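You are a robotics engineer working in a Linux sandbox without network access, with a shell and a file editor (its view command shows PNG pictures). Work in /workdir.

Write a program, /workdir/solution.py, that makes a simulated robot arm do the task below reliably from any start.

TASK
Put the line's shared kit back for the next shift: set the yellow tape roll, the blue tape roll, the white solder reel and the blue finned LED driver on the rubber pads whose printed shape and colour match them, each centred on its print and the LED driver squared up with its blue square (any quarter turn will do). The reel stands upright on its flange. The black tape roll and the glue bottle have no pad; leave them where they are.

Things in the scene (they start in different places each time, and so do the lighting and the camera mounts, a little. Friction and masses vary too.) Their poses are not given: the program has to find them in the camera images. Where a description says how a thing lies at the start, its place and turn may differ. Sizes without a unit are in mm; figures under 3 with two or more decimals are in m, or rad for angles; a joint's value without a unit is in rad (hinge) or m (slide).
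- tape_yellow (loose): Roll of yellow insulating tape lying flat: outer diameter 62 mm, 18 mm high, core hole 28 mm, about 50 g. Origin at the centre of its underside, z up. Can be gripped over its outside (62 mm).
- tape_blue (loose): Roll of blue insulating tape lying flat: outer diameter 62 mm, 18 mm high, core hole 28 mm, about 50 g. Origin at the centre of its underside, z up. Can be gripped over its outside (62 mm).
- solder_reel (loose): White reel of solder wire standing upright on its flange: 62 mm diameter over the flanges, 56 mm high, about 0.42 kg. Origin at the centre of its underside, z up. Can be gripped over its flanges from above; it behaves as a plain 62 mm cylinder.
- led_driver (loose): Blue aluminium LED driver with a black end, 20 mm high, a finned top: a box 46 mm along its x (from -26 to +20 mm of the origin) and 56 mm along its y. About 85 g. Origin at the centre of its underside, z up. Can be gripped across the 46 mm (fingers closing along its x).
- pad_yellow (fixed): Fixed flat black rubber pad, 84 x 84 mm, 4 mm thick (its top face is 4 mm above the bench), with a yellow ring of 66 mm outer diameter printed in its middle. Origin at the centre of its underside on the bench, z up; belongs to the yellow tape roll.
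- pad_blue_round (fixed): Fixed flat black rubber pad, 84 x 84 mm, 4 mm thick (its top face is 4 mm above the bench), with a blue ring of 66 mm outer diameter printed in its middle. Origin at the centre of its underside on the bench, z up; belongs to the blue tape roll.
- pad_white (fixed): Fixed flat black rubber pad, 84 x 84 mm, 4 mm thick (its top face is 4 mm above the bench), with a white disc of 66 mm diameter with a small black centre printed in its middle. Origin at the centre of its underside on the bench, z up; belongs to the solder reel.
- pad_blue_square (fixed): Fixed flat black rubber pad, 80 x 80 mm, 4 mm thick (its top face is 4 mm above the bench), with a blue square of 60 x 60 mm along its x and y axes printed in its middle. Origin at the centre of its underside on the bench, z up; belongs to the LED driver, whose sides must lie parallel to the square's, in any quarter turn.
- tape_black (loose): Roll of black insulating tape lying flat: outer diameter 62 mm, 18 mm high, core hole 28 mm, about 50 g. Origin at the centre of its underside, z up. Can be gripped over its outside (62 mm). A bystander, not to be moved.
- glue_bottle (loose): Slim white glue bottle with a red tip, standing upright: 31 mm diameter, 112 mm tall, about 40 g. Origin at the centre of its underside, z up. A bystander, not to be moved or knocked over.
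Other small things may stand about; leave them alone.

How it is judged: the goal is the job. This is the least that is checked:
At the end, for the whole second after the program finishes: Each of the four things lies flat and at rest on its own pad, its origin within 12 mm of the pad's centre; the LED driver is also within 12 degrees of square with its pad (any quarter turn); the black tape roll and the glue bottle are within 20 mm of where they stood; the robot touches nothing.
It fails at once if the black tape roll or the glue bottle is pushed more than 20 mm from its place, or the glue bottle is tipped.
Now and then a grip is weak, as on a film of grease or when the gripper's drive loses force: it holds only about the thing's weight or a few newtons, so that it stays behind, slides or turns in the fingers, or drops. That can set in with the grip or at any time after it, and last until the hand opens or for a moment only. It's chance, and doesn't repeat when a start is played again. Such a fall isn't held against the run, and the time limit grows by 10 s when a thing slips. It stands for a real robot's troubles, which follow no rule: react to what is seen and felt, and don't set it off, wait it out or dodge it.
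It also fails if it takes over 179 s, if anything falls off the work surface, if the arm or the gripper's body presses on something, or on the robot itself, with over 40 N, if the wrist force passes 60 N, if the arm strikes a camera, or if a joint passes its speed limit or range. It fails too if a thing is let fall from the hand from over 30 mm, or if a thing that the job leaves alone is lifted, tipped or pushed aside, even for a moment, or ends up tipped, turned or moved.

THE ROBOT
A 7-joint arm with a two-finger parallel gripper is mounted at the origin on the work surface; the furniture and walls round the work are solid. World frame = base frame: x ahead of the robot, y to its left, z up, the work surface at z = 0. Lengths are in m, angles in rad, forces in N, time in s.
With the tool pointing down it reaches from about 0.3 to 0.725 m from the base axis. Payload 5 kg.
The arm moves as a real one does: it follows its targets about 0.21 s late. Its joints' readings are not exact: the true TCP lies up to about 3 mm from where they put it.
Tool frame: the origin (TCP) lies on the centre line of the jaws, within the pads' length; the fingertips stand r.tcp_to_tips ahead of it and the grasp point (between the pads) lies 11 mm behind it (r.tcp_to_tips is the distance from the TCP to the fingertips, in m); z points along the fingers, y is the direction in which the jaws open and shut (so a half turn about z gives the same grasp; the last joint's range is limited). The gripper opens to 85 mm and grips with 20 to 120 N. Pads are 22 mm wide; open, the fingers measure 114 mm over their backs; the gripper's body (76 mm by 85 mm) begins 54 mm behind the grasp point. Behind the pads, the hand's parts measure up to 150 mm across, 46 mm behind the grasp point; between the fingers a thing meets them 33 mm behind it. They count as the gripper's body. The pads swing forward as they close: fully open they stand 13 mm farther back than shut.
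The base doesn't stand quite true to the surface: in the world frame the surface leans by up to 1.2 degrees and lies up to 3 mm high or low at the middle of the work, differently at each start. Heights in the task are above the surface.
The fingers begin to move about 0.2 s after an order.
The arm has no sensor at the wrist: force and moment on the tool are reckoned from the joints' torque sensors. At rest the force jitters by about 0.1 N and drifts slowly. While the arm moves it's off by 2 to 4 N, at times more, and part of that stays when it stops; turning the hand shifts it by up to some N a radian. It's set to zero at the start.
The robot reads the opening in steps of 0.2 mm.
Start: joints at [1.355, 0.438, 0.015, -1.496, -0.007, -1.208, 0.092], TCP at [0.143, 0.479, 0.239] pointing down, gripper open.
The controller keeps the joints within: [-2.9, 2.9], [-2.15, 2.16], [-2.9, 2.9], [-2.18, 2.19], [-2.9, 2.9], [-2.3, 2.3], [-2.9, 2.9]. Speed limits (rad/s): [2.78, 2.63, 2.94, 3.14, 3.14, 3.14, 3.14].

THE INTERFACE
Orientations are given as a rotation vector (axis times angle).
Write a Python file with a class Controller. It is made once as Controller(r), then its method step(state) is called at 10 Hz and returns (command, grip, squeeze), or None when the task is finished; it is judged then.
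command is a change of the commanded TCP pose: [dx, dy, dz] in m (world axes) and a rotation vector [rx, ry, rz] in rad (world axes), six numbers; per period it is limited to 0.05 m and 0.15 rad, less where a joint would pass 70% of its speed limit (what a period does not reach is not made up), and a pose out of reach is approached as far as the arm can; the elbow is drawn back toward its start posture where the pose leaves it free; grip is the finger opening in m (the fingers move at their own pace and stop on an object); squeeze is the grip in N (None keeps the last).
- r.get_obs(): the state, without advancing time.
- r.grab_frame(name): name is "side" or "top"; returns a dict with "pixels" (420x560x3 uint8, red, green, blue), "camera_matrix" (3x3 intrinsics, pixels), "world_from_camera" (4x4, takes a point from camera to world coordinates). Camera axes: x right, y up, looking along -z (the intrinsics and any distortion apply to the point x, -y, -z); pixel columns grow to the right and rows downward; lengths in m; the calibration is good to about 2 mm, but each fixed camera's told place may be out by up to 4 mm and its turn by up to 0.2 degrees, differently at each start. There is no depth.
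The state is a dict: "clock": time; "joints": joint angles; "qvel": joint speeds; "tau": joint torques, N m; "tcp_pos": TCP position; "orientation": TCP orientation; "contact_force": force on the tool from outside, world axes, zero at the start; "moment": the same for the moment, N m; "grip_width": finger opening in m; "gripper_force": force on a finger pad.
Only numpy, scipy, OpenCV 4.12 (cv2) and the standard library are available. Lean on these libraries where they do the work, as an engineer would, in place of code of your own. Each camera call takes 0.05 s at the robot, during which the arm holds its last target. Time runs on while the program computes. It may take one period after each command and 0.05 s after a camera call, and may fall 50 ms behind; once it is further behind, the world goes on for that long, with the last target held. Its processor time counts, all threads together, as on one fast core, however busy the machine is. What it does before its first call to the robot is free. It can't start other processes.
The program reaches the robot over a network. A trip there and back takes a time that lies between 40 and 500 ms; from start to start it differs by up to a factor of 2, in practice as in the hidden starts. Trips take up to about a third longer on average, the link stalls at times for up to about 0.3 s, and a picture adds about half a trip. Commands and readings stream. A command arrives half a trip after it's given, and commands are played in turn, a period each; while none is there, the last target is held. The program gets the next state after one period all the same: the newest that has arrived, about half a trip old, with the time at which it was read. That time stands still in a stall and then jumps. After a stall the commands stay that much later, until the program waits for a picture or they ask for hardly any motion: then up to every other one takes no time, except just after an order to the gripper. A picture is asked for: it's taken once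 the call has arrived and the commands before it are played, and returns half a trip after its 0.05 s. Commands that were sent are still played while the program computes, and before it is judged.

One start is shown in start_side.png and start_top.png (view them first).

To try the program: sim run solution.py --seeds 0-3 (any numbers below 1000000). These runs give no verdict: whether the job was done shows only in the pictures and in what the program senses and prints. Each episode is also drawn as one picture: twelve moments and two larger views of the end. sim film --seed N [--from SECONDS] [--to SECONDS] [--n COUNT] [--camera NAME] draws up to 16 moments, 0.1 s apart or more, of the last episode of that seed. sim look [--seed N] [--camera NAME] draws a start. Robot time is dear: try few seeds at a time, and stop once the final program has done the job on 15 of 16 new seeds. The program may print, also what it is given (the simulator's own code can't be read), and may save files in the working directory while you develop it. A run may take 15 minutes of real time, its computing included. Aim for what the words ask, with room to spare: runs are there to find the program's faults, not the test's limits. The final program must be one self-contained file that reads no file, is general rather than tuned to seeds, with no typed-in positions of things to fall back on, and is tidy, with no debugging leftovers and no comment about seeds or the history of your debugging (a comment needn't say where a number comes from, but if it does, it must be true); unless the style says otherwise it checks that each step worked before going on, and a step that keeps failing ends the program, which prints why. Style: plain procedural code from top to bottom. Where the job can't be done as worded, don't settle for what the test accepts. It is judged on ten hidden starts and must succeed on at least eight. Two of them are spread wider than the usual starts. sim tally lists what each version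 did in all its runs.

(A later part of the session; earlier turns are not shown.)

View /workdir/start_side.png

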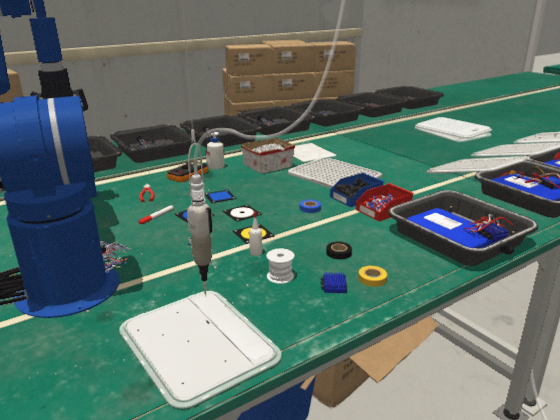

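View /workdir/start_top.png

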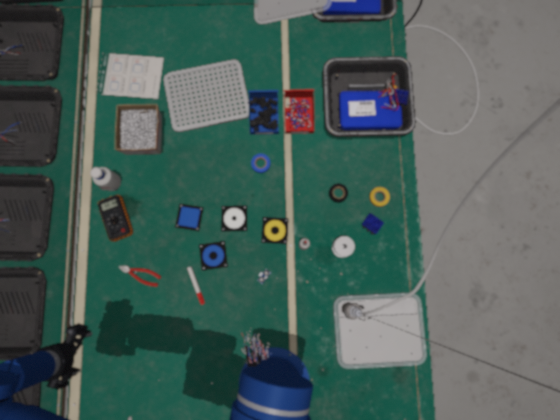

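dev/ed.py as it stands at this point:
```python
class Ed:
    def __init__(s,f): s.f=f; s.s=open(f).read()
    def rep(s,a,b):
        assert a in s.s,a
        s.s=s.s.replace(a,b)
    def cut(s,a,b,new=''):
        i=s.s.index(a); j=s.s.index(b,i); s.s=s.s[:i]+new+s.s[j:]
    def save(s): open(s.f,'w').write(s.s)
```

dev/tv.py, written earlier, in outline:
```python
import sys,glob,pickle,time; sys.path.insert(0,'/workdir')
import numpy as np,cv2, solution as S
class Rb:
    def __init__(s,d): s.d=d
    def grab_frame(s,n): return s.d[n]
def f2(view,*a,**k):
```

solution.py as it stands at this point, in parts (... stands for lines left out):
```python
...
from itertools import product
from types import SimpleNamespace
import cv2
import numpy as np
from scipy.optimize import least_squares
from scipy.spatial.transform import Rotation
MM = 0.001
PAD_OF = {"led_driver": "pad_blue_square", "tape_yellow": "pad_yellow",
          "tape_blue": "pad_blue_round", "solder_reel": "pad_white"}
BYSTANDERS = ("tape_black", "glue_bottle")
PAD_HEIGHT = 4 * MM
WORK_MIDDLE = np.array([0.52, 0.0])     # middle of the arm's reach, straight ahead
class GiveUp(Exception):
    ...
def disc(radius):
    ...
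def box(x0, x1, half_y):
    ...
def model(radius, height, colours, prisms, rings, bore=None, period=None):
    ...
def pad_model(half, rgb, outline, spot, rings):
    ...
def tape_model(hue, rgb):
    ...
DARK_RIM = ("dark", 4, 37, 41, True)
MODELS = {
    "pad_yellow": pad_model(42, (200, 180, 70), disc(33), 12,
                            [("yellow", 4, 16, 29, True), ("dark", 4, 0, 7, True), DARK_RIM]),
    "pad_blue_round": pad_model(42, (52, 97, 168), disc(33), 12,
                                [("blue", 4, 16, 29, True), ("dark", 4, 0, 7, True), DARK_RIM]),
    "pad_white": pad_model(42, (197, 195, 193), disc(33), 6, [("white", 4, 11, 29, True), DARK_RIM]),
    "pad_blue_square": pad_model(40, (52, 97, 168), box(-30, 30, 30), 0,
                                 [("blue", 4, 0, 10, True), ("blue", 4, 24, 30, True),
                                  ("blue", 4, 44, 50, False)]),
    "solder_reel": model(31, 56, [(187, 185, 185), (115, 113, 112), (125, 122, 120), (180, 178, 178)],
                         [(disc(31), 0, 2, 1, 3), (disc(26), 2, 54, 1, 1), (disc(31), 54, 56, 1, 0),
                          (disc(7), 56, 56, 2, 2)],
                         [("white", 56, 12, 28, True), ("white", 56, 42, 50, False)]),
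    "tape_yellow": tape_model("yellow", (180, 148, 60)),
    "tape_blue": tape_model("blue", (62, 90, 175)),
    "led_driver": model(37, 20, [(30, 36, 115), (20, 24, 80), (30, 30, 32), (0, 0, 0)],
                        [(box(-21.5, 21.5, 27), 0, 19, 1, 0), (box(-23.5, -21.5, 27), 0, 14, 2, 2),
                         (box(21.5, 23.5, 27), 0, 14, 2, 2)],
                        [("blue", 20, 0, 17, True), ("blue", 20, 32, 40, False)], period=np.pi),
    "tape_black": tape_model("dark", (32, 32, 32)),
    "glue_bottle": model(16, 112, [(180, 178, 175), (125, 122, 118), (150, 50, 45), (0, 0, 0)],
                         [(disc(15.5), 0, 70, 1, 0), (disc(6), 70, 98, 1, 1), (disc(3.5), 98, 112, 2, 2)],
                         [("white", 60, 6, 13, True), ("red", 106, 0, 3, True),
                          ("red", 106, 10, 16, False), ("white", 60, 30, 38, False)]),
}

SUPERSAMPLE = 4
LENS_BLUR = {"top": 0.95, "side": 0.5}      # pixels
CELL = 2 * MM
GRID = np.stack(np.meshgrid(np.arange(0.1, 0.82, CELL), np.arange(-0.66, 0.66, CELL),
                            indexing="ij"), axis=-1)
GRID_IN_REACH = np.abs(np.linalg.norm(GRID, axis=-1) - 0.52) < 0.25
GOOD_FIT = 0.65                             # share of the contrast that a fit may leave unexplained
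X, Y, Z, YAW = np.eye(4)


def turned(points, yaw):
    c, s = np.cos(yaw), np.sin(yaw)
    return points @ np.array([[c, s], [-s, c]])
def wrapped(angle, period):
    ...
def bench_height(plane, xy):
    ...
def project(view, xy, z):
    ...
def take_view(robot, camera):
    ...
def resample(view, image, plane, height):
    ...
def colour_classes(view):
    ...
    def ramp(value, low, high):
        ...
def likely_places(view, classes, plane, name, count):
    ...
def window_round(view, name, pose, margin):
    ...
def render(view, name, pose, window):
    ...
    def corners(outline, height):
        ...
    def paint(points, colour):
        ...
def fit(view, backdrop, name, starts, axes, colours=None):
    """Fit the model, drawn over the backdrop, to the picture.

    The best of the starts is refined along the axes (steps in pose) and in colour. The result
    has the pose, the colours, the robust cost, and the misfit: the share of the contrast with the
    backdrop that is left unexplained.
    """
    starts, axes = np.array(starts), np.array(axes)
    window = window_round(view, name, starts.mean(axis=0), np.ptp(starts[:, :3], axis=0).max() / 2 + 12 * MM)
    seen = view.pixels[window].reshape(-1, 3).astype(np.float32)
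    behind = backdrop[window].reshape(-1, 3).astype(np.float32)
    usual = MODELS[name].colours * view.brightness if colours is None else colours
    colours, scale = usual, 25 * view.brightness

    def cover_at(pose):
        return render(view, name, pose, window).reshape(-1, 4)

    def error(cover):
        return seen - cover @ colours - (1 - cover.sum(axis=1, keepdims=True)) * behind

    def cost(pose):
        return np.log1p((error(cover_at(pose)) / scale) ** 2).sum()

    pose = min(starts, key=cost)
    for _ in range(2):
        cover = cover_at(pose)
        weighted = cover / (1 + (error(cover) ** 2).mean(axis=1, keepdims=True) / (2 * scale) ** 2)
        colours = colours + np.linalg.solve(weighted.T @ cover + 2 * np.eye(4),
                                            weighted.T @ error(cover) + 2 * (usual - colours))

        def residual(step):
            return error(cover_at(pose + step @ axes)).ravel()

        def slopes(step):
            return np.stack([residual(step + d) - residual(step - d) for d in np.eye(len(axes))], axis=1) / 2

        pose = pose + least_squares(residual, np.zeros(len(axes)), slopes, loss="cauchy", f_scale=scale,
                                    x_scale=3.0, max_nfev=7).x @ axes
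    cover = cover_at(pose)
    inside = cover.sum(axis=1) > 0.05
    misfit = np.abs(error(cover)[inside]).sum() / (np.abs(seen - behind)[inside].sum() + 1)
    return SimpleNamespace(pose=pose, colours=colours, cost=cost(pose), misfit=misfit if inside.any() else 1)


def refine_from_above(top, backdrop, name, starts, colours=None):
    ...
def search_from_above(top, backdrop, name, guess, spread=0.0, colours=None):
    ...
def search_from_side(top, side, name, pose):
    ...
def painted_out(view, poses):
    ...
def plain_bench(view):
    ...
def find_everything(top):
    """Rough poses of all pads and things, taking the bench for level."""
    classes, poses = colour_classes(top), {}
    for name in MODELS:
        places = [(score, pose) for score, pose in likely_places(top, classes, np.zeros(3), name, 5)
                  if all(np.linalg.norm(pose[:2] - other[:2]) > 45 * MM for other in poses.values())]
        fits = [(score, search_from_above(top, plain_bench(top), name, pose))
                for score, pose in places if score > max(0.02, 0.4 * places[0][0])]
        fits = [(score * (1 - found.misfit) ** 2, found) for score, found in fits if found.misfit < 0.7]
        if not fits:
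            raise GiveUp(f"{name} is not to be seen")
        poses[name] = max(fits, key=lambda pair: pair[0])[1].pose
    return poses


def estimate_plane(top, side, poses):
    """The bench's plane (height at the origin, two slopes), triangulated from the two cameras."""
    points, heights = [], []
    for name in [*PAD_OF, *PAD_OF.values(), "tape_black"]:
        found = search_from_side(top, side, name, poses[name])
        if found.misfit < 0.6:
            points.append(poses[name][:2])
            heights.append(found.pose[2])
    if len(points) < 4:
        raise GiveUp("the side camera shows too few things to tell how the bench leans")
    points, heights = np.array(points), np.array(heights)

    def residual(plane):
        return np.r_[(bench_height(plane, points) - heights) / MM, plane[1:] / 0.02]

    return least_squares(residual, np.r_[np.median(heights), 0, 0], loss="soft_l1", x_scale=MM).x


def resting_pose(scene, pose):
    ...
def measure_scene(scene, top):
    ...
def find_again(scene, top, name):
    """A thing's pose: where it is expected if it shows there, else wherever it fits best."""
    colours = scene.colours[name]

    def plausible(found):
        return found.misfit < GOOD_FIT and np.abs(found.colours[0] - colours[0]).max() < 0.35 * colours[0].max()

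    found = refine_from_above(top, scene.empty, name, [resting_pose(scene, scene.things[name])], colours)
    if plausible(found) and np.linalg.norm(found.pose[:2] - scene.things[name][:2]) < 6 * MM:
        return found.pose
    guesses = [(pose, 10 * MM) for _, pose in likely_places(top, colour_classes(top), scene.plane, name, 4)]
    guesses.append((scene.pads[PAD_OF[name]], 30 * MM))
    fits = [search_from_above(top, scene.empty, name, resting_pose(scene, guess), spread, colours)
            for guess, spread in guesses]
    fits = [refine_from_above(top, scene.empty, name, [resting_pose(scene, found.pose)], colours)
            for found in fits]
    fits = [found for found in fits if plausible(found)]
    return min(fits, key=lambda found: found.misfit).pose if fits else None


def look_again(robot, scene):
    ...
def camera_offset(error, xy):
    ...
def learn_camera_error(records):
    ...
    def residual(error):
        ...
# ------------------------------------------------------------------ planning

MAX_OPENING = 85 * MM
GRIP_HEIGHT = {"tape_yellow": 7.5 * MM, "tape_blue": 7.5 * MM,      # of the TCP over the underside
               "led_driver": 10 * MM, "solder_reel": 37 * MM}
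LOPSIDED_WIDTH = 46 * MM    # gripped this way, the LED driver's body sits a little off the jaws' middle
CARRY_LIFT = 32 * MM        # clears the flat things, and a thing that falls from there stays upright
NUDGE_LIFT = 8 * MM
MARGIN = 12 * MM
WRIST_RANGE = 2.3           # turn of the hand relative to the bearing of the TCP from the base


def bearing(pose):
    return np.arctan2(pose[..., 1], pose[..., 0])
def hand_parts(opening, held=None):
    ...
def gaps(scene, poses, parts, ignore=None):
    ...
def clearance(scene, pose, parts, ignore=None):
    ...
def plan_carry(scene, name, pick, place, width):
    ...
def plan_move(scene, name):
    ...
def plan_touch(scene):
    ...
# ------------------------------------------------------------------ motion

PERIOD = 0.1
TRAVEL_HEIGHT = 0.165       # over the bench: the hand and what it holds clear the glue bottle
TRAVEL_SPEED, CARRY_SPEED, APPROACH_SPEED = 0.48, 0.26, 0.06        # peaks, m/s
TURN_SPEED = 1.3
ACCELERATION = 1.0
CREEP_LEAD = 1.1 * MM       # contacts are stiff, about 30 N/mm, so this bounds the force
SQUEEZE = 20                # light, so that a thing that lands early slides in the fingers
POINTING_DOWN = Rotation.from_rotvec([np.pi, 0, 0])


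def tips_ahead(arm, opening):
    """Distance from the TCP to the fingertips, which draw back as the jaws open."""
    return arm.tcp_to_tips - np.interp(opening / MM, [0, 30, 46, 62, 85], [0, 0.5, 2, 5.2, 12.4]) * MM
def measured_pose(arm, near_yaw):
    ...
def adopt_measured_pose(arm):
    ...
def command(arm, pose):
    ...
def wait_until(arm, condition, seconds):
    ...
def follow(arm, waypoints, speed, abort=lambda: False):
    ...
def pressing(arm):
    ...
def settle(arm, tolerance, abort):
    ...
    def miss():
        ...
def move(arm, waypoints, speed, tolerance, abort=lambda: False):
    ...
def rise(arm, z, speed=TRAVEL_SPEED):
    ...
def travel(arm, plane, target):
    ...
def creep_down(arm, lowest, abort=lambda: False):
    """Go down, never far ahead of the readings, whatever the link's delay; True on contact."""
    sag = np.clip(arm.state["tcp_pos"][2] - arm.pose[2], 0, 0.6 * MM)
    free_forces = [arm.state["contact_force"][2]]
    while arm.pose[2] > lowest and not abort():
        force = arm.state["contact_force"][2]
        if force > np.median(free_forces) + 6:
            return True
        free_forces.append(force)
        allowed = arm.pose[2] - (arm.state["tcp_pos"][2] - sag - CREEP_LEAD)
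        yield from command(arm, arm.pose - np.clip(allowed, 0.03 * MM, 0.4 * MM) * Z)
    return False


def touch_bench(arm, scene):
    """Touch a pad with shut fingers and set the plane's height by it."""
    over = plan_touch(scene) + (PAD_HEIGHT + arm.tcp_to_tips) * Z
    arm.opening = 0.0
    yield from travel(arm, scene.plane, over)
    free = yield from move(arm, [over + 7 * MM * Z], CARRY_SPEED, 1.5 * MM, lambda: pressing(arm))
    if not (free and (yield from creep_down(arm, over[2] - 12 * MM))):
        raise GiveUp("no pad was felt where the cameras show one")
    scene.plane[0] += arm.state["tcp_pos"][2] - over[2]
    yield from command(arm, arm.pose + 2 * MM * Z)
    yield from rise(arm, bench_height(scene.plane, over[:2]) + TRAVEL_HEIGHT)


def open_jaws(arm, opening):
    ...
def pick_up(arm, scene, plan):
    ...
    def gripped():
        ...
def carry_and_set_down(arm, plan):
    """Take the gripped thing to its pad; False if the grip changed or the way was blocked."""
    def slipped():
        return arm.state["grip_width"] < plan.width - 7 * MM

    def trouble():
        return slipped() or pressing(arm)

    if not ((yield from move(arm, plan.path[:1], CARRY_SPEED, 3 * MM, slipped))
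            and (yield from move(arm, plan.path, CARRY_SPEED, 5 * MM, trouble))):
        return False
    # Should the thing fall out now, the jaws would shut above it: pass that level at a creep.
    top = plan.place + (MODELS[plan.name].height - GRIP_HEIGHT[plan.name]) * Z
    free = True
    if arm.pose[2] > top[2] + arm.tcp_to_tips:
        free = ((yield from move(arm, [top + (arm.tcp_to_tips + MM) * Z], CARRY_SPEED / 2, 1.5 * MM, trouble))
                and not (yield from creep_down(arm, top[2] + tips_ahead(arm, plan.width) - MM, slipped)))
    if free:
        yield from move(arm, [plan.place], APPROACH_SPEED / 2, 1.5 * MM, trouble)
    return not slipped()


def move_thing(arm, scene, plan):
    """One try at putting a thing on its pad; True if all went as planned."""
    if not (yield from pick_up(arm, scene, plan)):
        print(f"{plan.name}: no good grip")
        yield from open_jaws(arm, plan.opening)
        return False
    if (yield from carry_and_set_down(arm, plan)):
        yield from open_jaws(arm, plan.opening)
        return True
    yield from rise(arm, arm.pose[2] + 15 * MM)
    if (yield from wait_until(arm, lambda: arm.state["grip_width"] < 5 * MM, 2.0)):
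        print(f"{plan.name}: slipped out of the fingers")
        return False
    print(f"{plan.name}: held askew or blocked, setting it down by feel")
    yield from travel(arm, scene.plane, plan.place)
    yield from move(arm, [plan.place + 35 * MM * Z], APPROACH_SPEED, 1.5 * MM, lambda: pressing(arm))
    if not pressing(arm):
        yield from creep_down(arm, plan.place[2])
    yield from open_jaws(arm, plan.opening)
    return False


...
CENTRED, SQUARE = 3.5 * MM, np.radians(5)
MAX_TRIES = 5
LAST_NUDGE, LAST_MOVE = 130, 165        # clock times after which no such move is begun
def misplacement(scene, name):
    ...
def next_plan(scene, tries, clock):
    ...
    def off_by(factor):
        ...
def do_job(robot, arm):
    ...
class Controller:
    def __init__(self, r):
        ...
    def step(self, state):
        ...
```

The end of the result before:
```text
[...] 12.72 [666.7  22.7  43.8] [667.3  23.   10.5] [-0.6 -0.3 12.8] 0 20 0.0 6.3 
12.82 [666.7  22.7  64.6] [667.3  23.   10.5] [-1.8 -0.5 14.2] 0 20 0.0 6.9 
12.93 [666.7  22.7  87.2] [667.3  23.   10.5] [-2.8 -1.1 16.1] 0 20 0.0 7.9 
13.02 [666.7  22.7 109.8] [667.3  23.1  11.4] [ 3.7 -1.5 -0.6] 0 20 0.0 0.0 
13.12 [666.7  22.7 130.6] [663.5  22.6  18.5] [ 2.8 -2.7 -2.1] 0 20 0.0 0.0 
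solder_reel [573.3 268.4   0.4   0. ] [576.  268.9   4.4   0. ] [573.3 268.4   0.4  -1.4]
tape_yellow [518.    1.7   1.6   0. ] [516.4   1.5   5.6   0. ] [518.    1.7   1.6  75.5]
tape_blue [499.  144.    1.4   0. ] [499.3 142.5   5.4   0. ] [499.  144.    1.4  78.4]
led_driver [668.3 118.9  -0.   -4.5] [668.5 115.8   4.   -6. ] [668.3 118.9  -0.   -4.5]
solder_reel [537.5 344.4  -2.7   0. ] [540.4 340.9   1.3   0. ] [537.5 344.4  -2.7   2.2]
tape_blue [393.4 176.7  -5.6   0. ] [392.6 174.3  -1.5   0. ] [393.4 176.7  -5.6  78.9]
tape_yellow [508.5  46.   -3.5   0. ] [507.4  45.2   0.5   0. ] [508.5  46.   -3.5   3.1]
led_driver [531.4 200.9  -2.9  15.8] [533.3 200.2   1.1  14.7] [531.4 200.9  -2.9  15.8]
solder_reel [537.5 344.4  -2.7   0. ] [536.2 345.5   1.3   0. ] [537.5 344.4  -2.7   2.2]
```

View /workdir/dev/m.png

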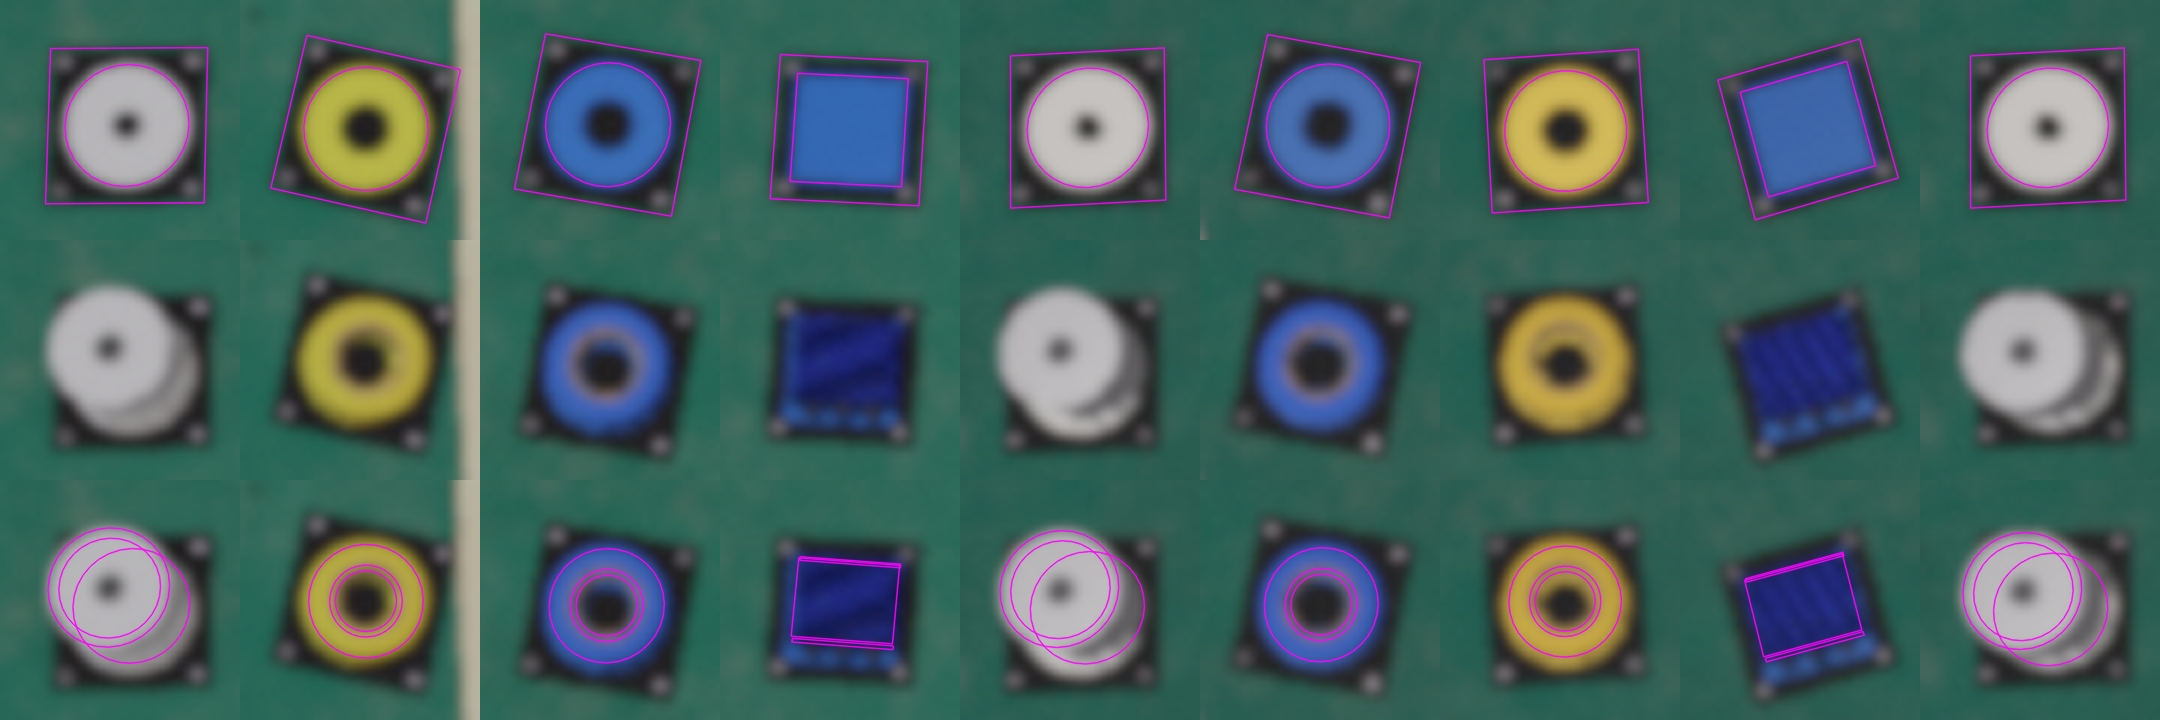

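```bash
cd /workdir; python3 - <<'E'
import sys; sys.path.insert(0,'dev')
from ed import Ed
e=Ed('solution.py')
e.cut("    # Should the thing fall out now","def move_thing",'''    # Creep from where shut fingertips could meet the thing's top, as it may slide or fall out.
    above = plan.place + (MODELS[plan.name].height - GRIP_HEIGHT[plan.name] + arm.tcp_to_tips + MM) * Z
    if above[2] > arm.pose[2] or (yield from move(arm, [above], CARRY_SPEED / 2, 1.5 * MM, trouble)):
        yield from creep_down(arm, plan.place[2] - 4 * MM, slipped)
    return not slipped()


''')
e.rep("        yield from creep_down(arm, plan.place[2])\n","        yield from creep_down(arm, plan.place[2] - 4 * MM)\n")
e.rep('''        if force > np.median(free_forces) + 6:
            return True
''','''        if force > np.median(free_forces) + 6:
            yield from command(arm, arm.pose + MM * Z)
            return True
''')
e.rep("    yield from command(arm, arm.pose + 2 * MM * Z)\n","")
e.rep("NUDGE_LIFT = 8","NUDGE_LIFT = 7")
e.rep("CREEP_LEAD = 1.1","CREEP_LEAD = 1.25")
e.rep("SQUEEZE = 20                # light, so that a thing that lands early slides in the fingers","SQUEEZE = 20                # the least there is, and ample for the reel")
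e.rep("misfit = np.abs(error(cover)[inside]).sum() / (np.abs(seen - behind)[inside].sum() + 1)","misfit = np.linalg.norm(error(cover)[inside]) / (np.linalg.norm((seen - behind)[inside]) + 1)")
e.save()
E
cat > dev/fa.py <<'E'
import sys,glob,pickle,copy,time; sys.path.insert(0,'/workdir')
import numpy as np,cv2, solution as S
from types import SimpleNamespace as N
from multiprocessing import Pool
cv2.setNumThreads(1)
np.set_printoptions(precision=2,suppress=True,linewidth=200)
def one(f):
  out=[]
  D=pickle.load(open(f,'rb')); V=[N(**v) for c,v in D['views']]
  for i,n,sc in D.get('scenes',[]):
    sc=N(**sc); top=V[i]; line=f[-10:-4]+' '
    for m in S.PAD_OF:
      p=S.find_again(sc,top,m)
      if p is None: line+=' NONE '+m; continue
      r=S.refine_from_above(top,sc.empty,m,[p],sc.colours[m]); pad=sc.pads[S.PAD_OF[m]]
      on=np.linalg.norm(p[:2]-pad[:2])<.02; cd=abs(r.colours[0]-sc.colours[m][0]).max()/sc.colours[m][0].max()
      line+=' | %s %s %.2f c%.2f'%(m[-6:],'ON ' if on else 'off',r.misfit,cd)
      s2=copy.deepcopy(sc); s2.things[m]=np.r_[.3,.1,0,0] if on else pad.copy()
      if not on: line+=' bare %.1f'%S.refine_from_above(top,sc.empty,m,[S.resting_pose(sc,pad)],sc.colours[m]).misfit
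      if m==n or i==2:
        t=time.process_time(); q=S.find_again(s2,top,m); line+=' re:%s %.1fs'%('NONE' if q is None else '%.1f'%(1e3*np.linalg.norm(q[:2]-p[:2])),time.process_time()-t)
    out.append(line)
  return '\n'.join(out)
with Pool(4) as p: print('\n'.join(p.map(one,sorted(glob.glob('dev/runs/*.pkl'))[int(sys.argv[1]):])))
E
OMP_NUM_THREADS=1 python3 dev/fa.py 1
```

```text
913782  | driver off 0.15 c0.00 bare 3.9 re:0.2 1.2s | yellow off 0.14 c0.01 bare 9.0 re:0.0 0.6s | e_blue off 0.14 c0.00 bare 5.1 re:0.1 0.6s | r_reel off 0.08 c0.00 bare 56.5 re:0.0 0.5s
913782  | driver off 0.15 c0.00 bare 3.9 | yellow off 0.14 c0.01 bare 9.0 | e_blue ON  0.40 c0.03 re:0.5 0.6s | r_reel off 0.08 c0.00 bare 53.9
913782  | driver off 0.15 c0.00 bare 3.8 | yellow off 0.14 c0.01 bare 9.0 | e_blue ON  0.40 c0.03 | r_reel off 0.08 c0.00 bare 54.2 re:0.3 0.6s
913782  | driver off 0.15 c0.00 bare 3.3 | yellow off 0.14 c0.01 bare 7.5 | e_blue ON  0.39 c0.02 | r_reel ON  0.26 c0.01 re:0.0 0.6s
913782  | driver off 0.15 c0.00 bare 3.0 | yellow ON  0.39 c0.03 re:0.0 0.6s | e_blue ON  0.39 c0.02 | r_reel ON  0.26 c0.01
913782  | driver ON  0.21 c0.01 re:0.4 1.1s | yellow ON  0.39 c0.03 | e_blue ON  0.39 c0.02 | r_reel ON  0.26 c0.01
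913782  | driver ON  0.21 c0.02 | yellow ON  0.39 c0.03 re:0.1 0.6s | e_blue ON  0.39 c0.02 | r_reel ON  0.26 c0.01
458772  | driver off 0.15 c0.00 bare 3.4 re:0.1 1.2s | yellow off 0.16 c0.00 bare 7.0 re:0.1 0.5s | e_blue off 0.22 c0.01 bare 5.7 re:0.1 0.7s | r_reel ON  0.31 c0.04 re:0.0 0.6s
458772  | driver off 0.15 c0.01 bare 3.3 | yellow ON  0.53 c0.06 re:0.1 0.6s | e_blue off 0.22 c0.01 bare 5.6 | r_reel ON  0.31 c0.04
458772  | driver off 0.15 c0.01 bare 3.3 | yellow ON  0.53 c0.06 | e_blue ON  0.44 c0.06 re:0.1 0.6s | r_reel ON  0.31 c0.04
458772  | driver ON  0.21 c0.07 re:0.4 1.1s | yellow ON  0.53 c0.06 | e_blue ON  0.44 c0.06 | r_reel ON  0.31 c0.04
458772  | driver ON  0.21 c0.07 | yellow ON  0.53 c0.06 | e_blue ON  0.43 c0.06 re:0.5 0.6s | r_reel ON  0.31 c0.04
458772  | driver ON  0.21 c0.07 | yellow ON  0.53 c0.06 | e_blue ON  0.43 c0.06 re:0.1 0.6s | r_reel ON  0.31 c0.04
458772  | driver ON  0.26 c0.05 re:0.5 1.1s | yellow ON  0.53 c0.06 | e_blue ON  0.42 c0.06 | r_reel ON  0.31 c0.04
294140  | driver off 0.17 c0.00 bare 3.5 re:0.1 1.1s | yellow off 0.14 c0.00 bare 6.2 re:0.0 0.5s | e_blue off 0.14 c0.00 bare 5.9 re:0.0 0.6s | r_reel ON  0.26 c0.02 re:0.0 0.5s
294140  | driver ON  0.23 c0.08 re:0.1 1.0s | yellow off 0.14 c0.00 bare 6.0 | e_blue off 0.14 c0.00 bare 5.7 | r_reel ON  0.26 c0.02
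294140  | driver ON  0.23 c0.08 | yellow off 0.14 c0.00 bare 6.1 | e_blue ON  0.33 c0.06 re:0.0 0.7s | r_reel ON  0.26 c0.02
294140  | driver ON  0.23 c0.08 | yellow ON  0.48 c0.09 re:0.0 0.6s | e_blue ON  0.33 c0.06 | r_reel ON  0.26 c0.02
831328  | driver off 0.15 c0.00 bare 3.6 re:0.0 1.2s | yellow off 0.17 c0.01 bare 5.8 re:0.1 0.7s | e_blue off 0.13 c0.00 bare 5.2 re:0.0 0.6s | r_reel ON  0.22 c0.04 re:0.1 0.6s
831328  | driver off 0.15 c0.00 bare 3.7 | yellow off 0.17 c0.01 bare 5.8 | e_blue ON  0.52 c0.06 re:0.0 0.7s | r_reel ON  0.22 c0.04
831328  | driver off 0.16 c0.01 bare 3.0 | yellow ON  0.47 c0.02 re:0.4 0.7s | e_blue ON  0.52 c0.05 | r_reel ON  0.22 c0.03
831328  | driver ON  0.26 c0.05 re:0.6 1.1s | yellow ON  0.47 c0.02 | e_blue ON  0.52 c0.05 | r_reel ON  0.22 c0.04
831328  | driver ON  0.25 c0.05 | yellow ON  0.47 c0.02 | e_blue ON  0.52 c0.05 | r_reel ON  0.20 c0.04 re:0.1 0.5s
971330  | driver off 0.19 c0.01 bare 3.5 re:0.5 1.3s | yellow ON  0.30 c0.04 re:0.0 0.6s | e_blue off 0.14 c0.01 bare 5.8 re:0.1 0.5s | r_reel off 0.10 c0.00 bare 22.5 re:0.0 0.4s
971330  | driver off 0.19 c0.01 bare 3.8 | yellow ON  0.30 c0.04 | e_blue ON  0.39 c0.07 re:0.1 0.5s | r_reel off 0.10 c0.00 bare 22.2
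971330  | driver off 0.19 c0.01 bare 3.2 | yellow ON  0.30 c0.04 | e_blue ON  0.39 c0.07 | r_reel ON  0.16 c0.01 re:0.1 0.4s
971330  | driver ON  0.25 c0.06 re:0.5 0.9s | yellow ON  0.30 c0.04 | e_blue ON  0.39 c0.07 | r_reel ON  0.16 c0.01
971330  | driver ON  0.25 c0.06 | yellow ON  0.42 c0.05 re:0.0 0.5s | e_blue ON  0.39 c0.07 | r_reel ON  0.16 c0.01
876918  | driver off 0.16 c0.00 bare 4.3 re:0.5 0.8s | yellow off 0.12 c0.01 bare 6.8 re:0.0 0.5s | e_blue off 0.13 c0.00 bare 5.4 re:0.5 0.6s | r_reel ON  0.16 c0.00 re:0.1 0.6s
876918  | driver off 0.16 c0.00 bare 3.9 | yellow ON  0.64 c0.07 re:0.4 0.7s | e_blue off 0.13 c0.00 bare 5.1 | r_reel ON  0.16 c0.00
876918  | driver off 0.16 c0.00 bare 3.9 | yellow ON  0.64 c0.07 | e_blue ON  0.45 c0.04 re:0.3 0.5s | r_reel ON  0.16 c0.00
876918  | driver ON  0.25 c0.22 re:0.3 0.8s | yellow ON  0.64 c0.07 | e_blue ON  0.45 c0.04 | r_reel ON  0.16 c0.00
```

```bash
cd /workdir; python3 - <<'E'
import sys; sys.path.insert(0,'dev')
from ed import Ed
e=Ed('solution.py')
e.cut("GOOD_FIT = 0.65","X, Y, Z","GOOD_FIT, POOR_FIT = 0.6, 0.95              # shares of the contrast that a fit leaves unexplained\n")
e.rep("return found.misfit < GOOD_FIT and np.abs(found.colours[0] - colours[0]).max() < 0.35 * colours[0].max()","return found.misfit < POOR_FIT and np.ptp([found.colours[0], colours[0]], axis=0).max() < 0.4 * colours[0].max()")
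e.rep("    if plausible(found) and np.linalg.norm(found.pose[:2] - scene.things[name][:2]) < 6 * MM:","    shift = np.linalg.norm(found.pose[:2] - scene.things[name][:2])\n    if plausible(found) and found.misfit < GOOD_FIT and shift < 6 * MM:")
e.rep("if found.misfit < 0.7]","if found.misfit < POOR_FIT]")
e.rep("if found.misfit < 0.6:","if found.misfit < GOOD_FIT:")
e.rep("score * (1 - found.misfit) ** 2","score * (1 - found.misfit)")
e.save()
E
cat > dev/st.py <<'E'
from tv import *
from multiprocessing import Pool
cal=F[0]['top']
def one(i):
    rng=np.random.default_rng(i)
    im=cv2.imread('dev/looks/top_%d.png'%i)[:,:,::-1].copy()
    def go(im):
        top=S.take_view(Rb({'top':dict(cal,pixels=im)}),'top'); return top,S.find_everything(top)
    try: top,P=go(im)
    except S.GiveUp as e: return str(i)+' BASE '+str(e),None
    cl=S.colour_classes(top); msg='%2d '%i
    for n in P:
        L=S.likely_places(top,cl,np.zeros(3),n,5); t=[s for s,p in L if np.linalg.norm(p[:2]-P[n][:2])<.02]
        o=[s for s,p in L if all(np.linalg.norm(p[:2]-P[m][:2])>.045 for m in list(P)[:list(P).index(n)+1])]
        msg+='%.2f/%.2f '%(t[0] if t else -1,max(o+[0]))
    for k in range(4):
        g=[.65,1.35,1,1][k]*rng.uniform(.9,1.1,3); x=im*g
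        if k>=2:
            m=np.zeros(im.shape[:2],np.float32); a=rng.uniform([150,150],[400,280]).astype(int); cv2.line(m,tuple(map(int,a)),(int(rng.uniform(100,450)),419),1,45); x=x*(1-.42*cv2.GaussianBlur(m,(0,0),1.2))[...,None]
        try:
            _,Q=go(np.clip(x,0,255).astype(np.uint8)); bad=[(n,round(1e3*np.linalg.norm(P[n][:2]-Q[n][:2]))) for n in P if np.linalg.norm(P[n][:2]-Q[n][:2])>.003]
            if bad: msg+=f' [{k} {bad}]'
        except S.GiveUp as e: msg+=f' [{k} {e}]'
    return msg,np.hstack([cv2.resize(tile(top,n,p),(88,88),interpolation=cv2.INTER_AREA) for n,p in P.items()])
with Pool(4) as p: R=p.map(one,range(40))
print('\n'.join(r[0] for r in R)); T=[r[1] if r[1] is not None else np.zeros((88,880,3),np.uint8) for r in R]
cv2.imwrite('dev/m.png',np.hstack([np.vstack(T[:20]),np.vstack(T[20:])]))
E
export OMP_NUM_THREADS=1; python3 dev/tv.py | grep -v res; python3 dev/st.py
```

View /workdir/dev/m.png

```text
17 misfit [0.13 0.15 0.14 0.1  0.07 0.13 0.15 0.18 0.13 0.39] 1.01 1.16
  side mis [0.26 0.15 0.17 0.23 0.19 0.17 0.8  0.16 0.16] 
  mid -0.3 deg [-0.18  0.71] t 1.73 0.57
17 misfit [0.12 0.13 0.11 0.26 0.13 0.18 0.25 0.28 0.34 0.47] 0.93 1.08
  side mis [0.29 0.16 0.24 0.23 0.9  0.17 0.49 0.68 0.26] 
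  mid 0.7 deg [ 0.29 -0.9 ] t 1.48 0.61
18 misfit [0.11 0.12 0.1  0.1  0.1  0.16 0.19 0.16 0.23 0.29] 0.98 1.3
  side mis [0.19 0.34 0.25 0.3  0.22 0.59 0.26 0.15 0.21] 
  mid -7.5 deg [-1.31 -0.54] t 1.85 0.76
17 misfit [0.12 0.14 0.12 0.11 0.09 0.18 0.48 0.31 0.33 0.29] 0.93 1.15
  side mis [0.47 0.15 0.62 0.21 0.21 0.15 0.78 0.59 0.19] 
  mid 3.1 deg [ 0.32 -0.48] t 1.6 0.74
16 misfit [0.14 0.15 0.12 0.11 0.07 0.34 0.14 0.15 0.19 0.22] 1.08 1.15
  side mis [0.3  0.23 0.18 0.36 0.2  0.17 0.8  0.7  0.18] 
  mid -0.4 deg [-0.54 -0.23] t 1.44 0.69
18 misfit [0.12 0.12 0.11 0.1  0.07 0.38 0.12 0.19 0.17 0.18] 0.99 1.23
  side mis [0.26 0.28 0.45 0.25 0.22 0.17 0.36 0.14 0.19] 
  mid -4.6 deg [-0.17 -0.41] t 1.56 0.83
16 misfit [0.11 0.13 0.1  0.41 0.08 0.18 0.21 0.48 0.25 0.27] 1.03 1.05
  side mis [0.52 0.15 0.66 0.26 0.49 0.17 0.28 0.73 0.18] 
  mid 6.0 deg [-0.91 -0.12] t 1.64 0.79
18 misfit [0.13 0.15 0.36 0.11 0.1  0.14 0.16 0.25 0.66 0.29] 1.0 1.22
  side mis [0.21 0.2  0.71 0.27 0.54 0.19 0.22 0.41 0.26] 
  mid -5.3 deg [0.9  0.72] t 1.74 0.78
17 misfit [0.13 0.58 0.13 0.11 0.09 0.15 0.55 0.18 0.67 0.28] 0.93 1.17
  side mis [0.27 0.33 0.41 0.26 0.19 0.76 0.67 0.17 0.68] 
  mid 2.7 deg [0.47 0.95] t 1.7 0.74
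17 misfit [0.13 0.14 0.12 0.12 0.1  0.18 0.17 0.14 0.63 0.35] 1.0 1.18
  side mis [0.21 0.16 0.22 0.25 0.2  0.17 0.84 0.64 0.32] 
  mid -1.1 deg [0.53 0.12] t 1.61 0.79
19 misfit [0.11 0.12 0.1  0.09 0.16 0.19 0.57 0.48 0.25 0.35] 0.92 1.01
  side mis [0.39 0.53 0.66 0.31 0.66 0.17 0.39 0.42 0.24] 
  mid 1.7 deg [ 0.98 -0.64] t 1.82 0.74
18 misfit [0.11 0.14 0.11 0.1  0.1  0.36 0.53 0.16 0.15 0.18] 0.98 1.15
  side mis [0.21 0.21 0.5  0.17 0.24 0.75 0.25 0.14 0.21] 
  mid 1.4 deg [ 0.04 -0.89] t 1.71 0.97
17 misfit [0.14 0.54 0.14 0.12 0.1  0.32 0.18 0.19 0.17 0.29] 1.03 1.31
  side mis [0.48 0.24 0.78 0.3  0.21 0.53 0.66 0.18 0.2 ] 
  mid -5.9 deg [0.86 0.41] t 1.77 0.67
 0 0.80/0.16 0.98/0.18 0.72/0.32 0.98/0.79 1.00/0.69 0.99/0.38 1.00/0.25 0.92/0.00 0.96/0.44 0.60/0.45  [1 [('glue_bottle', 166)]]
 1 0.79/0.15 0.98/0.18 0.72/0.24 0.97/0.85 1.00/0.59 0.98/0.36 1.00/0.25 0.90/0.00 0.94/0.44 0.84/0.33 
 2 0.84/0.15 0.92/0.19 0.78/0.33 0.99/0.78 0.99/0.60 0.97/0.34 1.00/0.24 0.94/0.00 0.92/0.42 0.69/0.18  [2 [('glue_bottle', 594)]]
 3 0.82/0.12 0.95/0.14 0.78/0.32 0.99/0.72 0.76/0.60 0.99/0.31 1.00/0.26 0.95/0.00 0.96/0.41 0.86/0.17 
 4 0.88/0.14 0.95/0.16 0.87/0.35 0.97/0.80 0.98/0.62 0.99/0.34 1.00/0.25 0.90/0.00 0.96/0.44 0.60/0.43  [2 [('glue_bottle', 337)]]
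 5 0.88/0.14 0.92/0.15 0.89/0.30 0.99/0.75 1.00/0.56 0.97/0.33 1.00/0.25 0.95/0.00 0.93/0.43 0.73/0.45 
 6 0.85/0.10 0.93/0.17 0.85/0.40 0.99/0.79 0.96/0.61 0.99/0.26 1.00/0.24 0.91/0.00 0.91/0.42 0.65/0.16  [3 [('glue_bottle', 327)]]
 7 0.74/0.14 0.98/0.17 0.80/0.26 0.94/0.81 0.97/0.66 0.99/0.33 0.99/0.24 0.88/0.00 0.97/0.45 0.85/0.16 
 8 0.87/0.15 0.94/0.14 0.87/0.37 0.99/0.73 1.00/0.61 0.99/0.37 1.00/0.26 0.96/0.00 0.95/0.43 0.92/0.45 
 9 0.88/0.14 0.93/0.16 0.87/0.30 0.99/0.71 1.00/0.61 0.98/0.35 1.00/0.29 -1.00/0.95 0.93/0.44 0.86/0.31  [3 [('led_driver', 8)]]
10 0.74/0.08 0.96/0.14 0.79/0.24 0.99/0.73 1.00/0.54 0.99/0.22 1.00/0.25 0.97/0.00 0.90/0.41 0.82/0.27 
11 0.80/0.15 0.96/0.20 0.82/0.37 0.97/0.80 1.00/0.62 0.97/0.35 0.99/0.25 0.91/0.00 0.89/0.43 0.63/0.40  [1 [('glue_bottle', 118)]] [2 [('glue_bottle', 118)]] [3 [('solder_reel', 3)]]
12 0.84/0.12 0.91/0.15 0.83/0.26 0.99/0.78 1.00/0.65 0.98/0.31 1.00/0.24 0.94/0.00 0.90/0.43 0.44/0.53  [2 [('glue_bottle', 297)]]
13 0.75/0.09 0.97/0.17 0.72/0.29 0.98/0.80 1.00/0.60 0.99/0.22 1.00/0.25 0.89/0.00 0.92/0.42 0.77/0.17  [2 [('glue_bottle', 1021)]]
14 0.85/0.14 0.96/0.17 0.76/0.31 0.98/0.79 0.94/0.51 0.99/0.33 0.99/0.26 0.93/0.00 0.93/0.47 0.87/0.43 
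15 0.79/0.07 0.94/0.18 0.85/0.31 0.99/0.81 0.82/0.61 0.99/0.22 0.99/0.24 0.90/0.00 0.91/0.42 0.82/0.16  [3 [('led_driver', 6)]]
16 0.85/0.13 0.95/0.17 0.90/0.30 0.99/0.75 1.00/0.60 0.99/0.34 1.00/0.29 0.94/0.89 0.92/0.42 0.81/0.17  [2 [('solder_reel', 4), ('tape_black', 671)]]
17 0.74/0.11 0.97/0.16 0.72/0.31 0.99/0.77 0.99/0.61 0.99/0.28 0.99/0.25 0.94/0.00 0.92/0.41 0.59/0.16  [0 [('glue_bottle', 104)]]
18 0.84/0.14 0.94/0.14 0.83/0.29 0.99/0.70 1.00/0.61 0.99/0.35 1.00/0.31 0.65/0.97 0.95/0.42 0.90/0.46  [0 [('led_driver', 823)]] [1 [('led_driver', 823)]]
19 0.86/0.08 0.90/0.17 0.74/0.29 1.00/0.76 1.00/0.67 0.99/0.22 1.00/0.26 0.94/0.00 0.97/0.41 0.57/0.46 
20 0.87/0.14 0.97/0.21 0.79/0.23 0.99/0.81 1.00/0.53 0.99/0.38 1.00/0.25 0.89/0.00 0.57/0.44 0.62/0.29 
21 0.86/0.06 0.94/0.16 0.77/0.27 0.99/0.78 1.00/0.60 0.99/0.22 1.00/0.25 0.93/0.00 0.92/0.41 0.76/0.45  [2 [('glue_bottle', 210)]] [3 [('led_driver', 7), ('glue_bottle', 205)]]
22 0.86/0.14 0.94/0.16 0.90/0.30 0.99/0.78 1.00/0.61 1.00/0.33 1.00/0.24 0.93/0.00 0.95/0.43 0.86/0.44 
23 0.87/0.16 0.96/0.17 0.86/0.28 0.98/0.81 1.00/0.70 0.95/0.34 1.00/0.24 0.95/0.00 0.82/0.44 0.86/0.20 
24 0.89/0.13 0.94/0.17 0.84/0.33 0.99/0.79 0.92/0.61 0.99/0.33 0.99/0.25 0.92/0.00 0.93/0.43 0.69/0.16 
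25 0.88/0.09 0.94/0.18 0.83/0.29 0.99/0.69 1.00/0.55 0.98/0.21 1.00/0.34 0.98/0.00 0.60/0.47 0.86/0.13 
26 0.78/0.13 0.94/0.17 0.78/0.31 0.98/0.76 1.00/0.60 1.00/0.31 1.00/0.25 0.94/0.00 0.96/0.44 0.77/0.46 
27 0.84/0.14 0.86/0.15 0.82/0.26 0.99/0.75 1.00/0.60 0.97/0.34 1.00/0.25 0.94/0.00 0.95/0.42 0.73/0.16 
28 0.88/0.13 0.96/0.19 0.81/0.27 0.97/0.83 0.99/0.63 0.98/0.33 1.00/0.27 0.91/0.00 0.95/0.46 0.61/0.22 
29 0.88/0.13 0.95/0.18 0.76/0.30 0.99/0.80 1.00/0.60 1.00/0.33 0.99/0.25 0.92/0.00 0.95/0.43 0.84/0.43 
30 0.79/0.10 0.93/0.15 0.75/0.24 0.99/0.74 0.82/0.61 0.97/0.24 1.00/0.25 0.98/0.00 0.89/0.44 0.81/0.17  [2 [('tape_blue', 4)]]
31 0.86/0.14 0.88/0.17 0.83/0.26 0.99/0.79 1.00/0.61 0.99/0.34 1.00/0.25 0.93/0.00 0.92/0.45 0.81/0.33 
32 0.87/0.12 0.89/0.16 0.89/0.25 0.98/0.80 0.78/0.60 0.99/0.33 1.00/0.25 0.94/0.00 0.95/0.45 0.81/0.45  [3 [('solder_reel', 4), ('led_driver', 3)]]
33 0.83/0.13 0.88/0.16 0.87/0.32 0.98/0.80 0.99/0.60 0.99/0.33 1.00/0.29 0.93/0.00 0.79/0.44 0.82/0.42 
34 0.72/0.07 0.97/0.16 0.77/0.31 0.99/0.75 1.00/0.60 0.99/0.00 0.99/0.25 0.95/0.00 0.91/0.40 0.85/0.15 
35 0.78/0.07 0.96/0.15 0.76/0.30 0.99/0.76 1.00/0.61 0.99/0.22 1.00/0.25 0.94/0.00 0.95/0.44 0.83/0.38 
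36 0.81/0.13 0.93/0.16 0.86/0.29 0.99/0.74 0.97/0.60 0.98/0.31 1.00/0.25 0.97/0.00 0.94/0.44 0.66/0.45 
37 0.84/0.14 0.90/0.15 0.86/0.34 0.99/0.77 0.76/0.62 0.98/0.35 1.00/0.35 0.94/0.00 0.95/0.44 0.85/0.48 
38 0.85/0.12 0.95/0.16 0.84/0.31 0.99/0.81 1.00/0.60 1.00/0.29 1.00/0.24 0.91/0.00 0.93/0.44 0.76/0.44  [2 [('pad_blue_square', 330), ('led_driver', 333)]]
39 0.83/0.15 0.95/0.17 0.84/0.30 0.99/0.83 0.98/0.61 0.99/0.34 1.00/0.27 0.91/0.00 0.97/0.52 0.66/0.17
```

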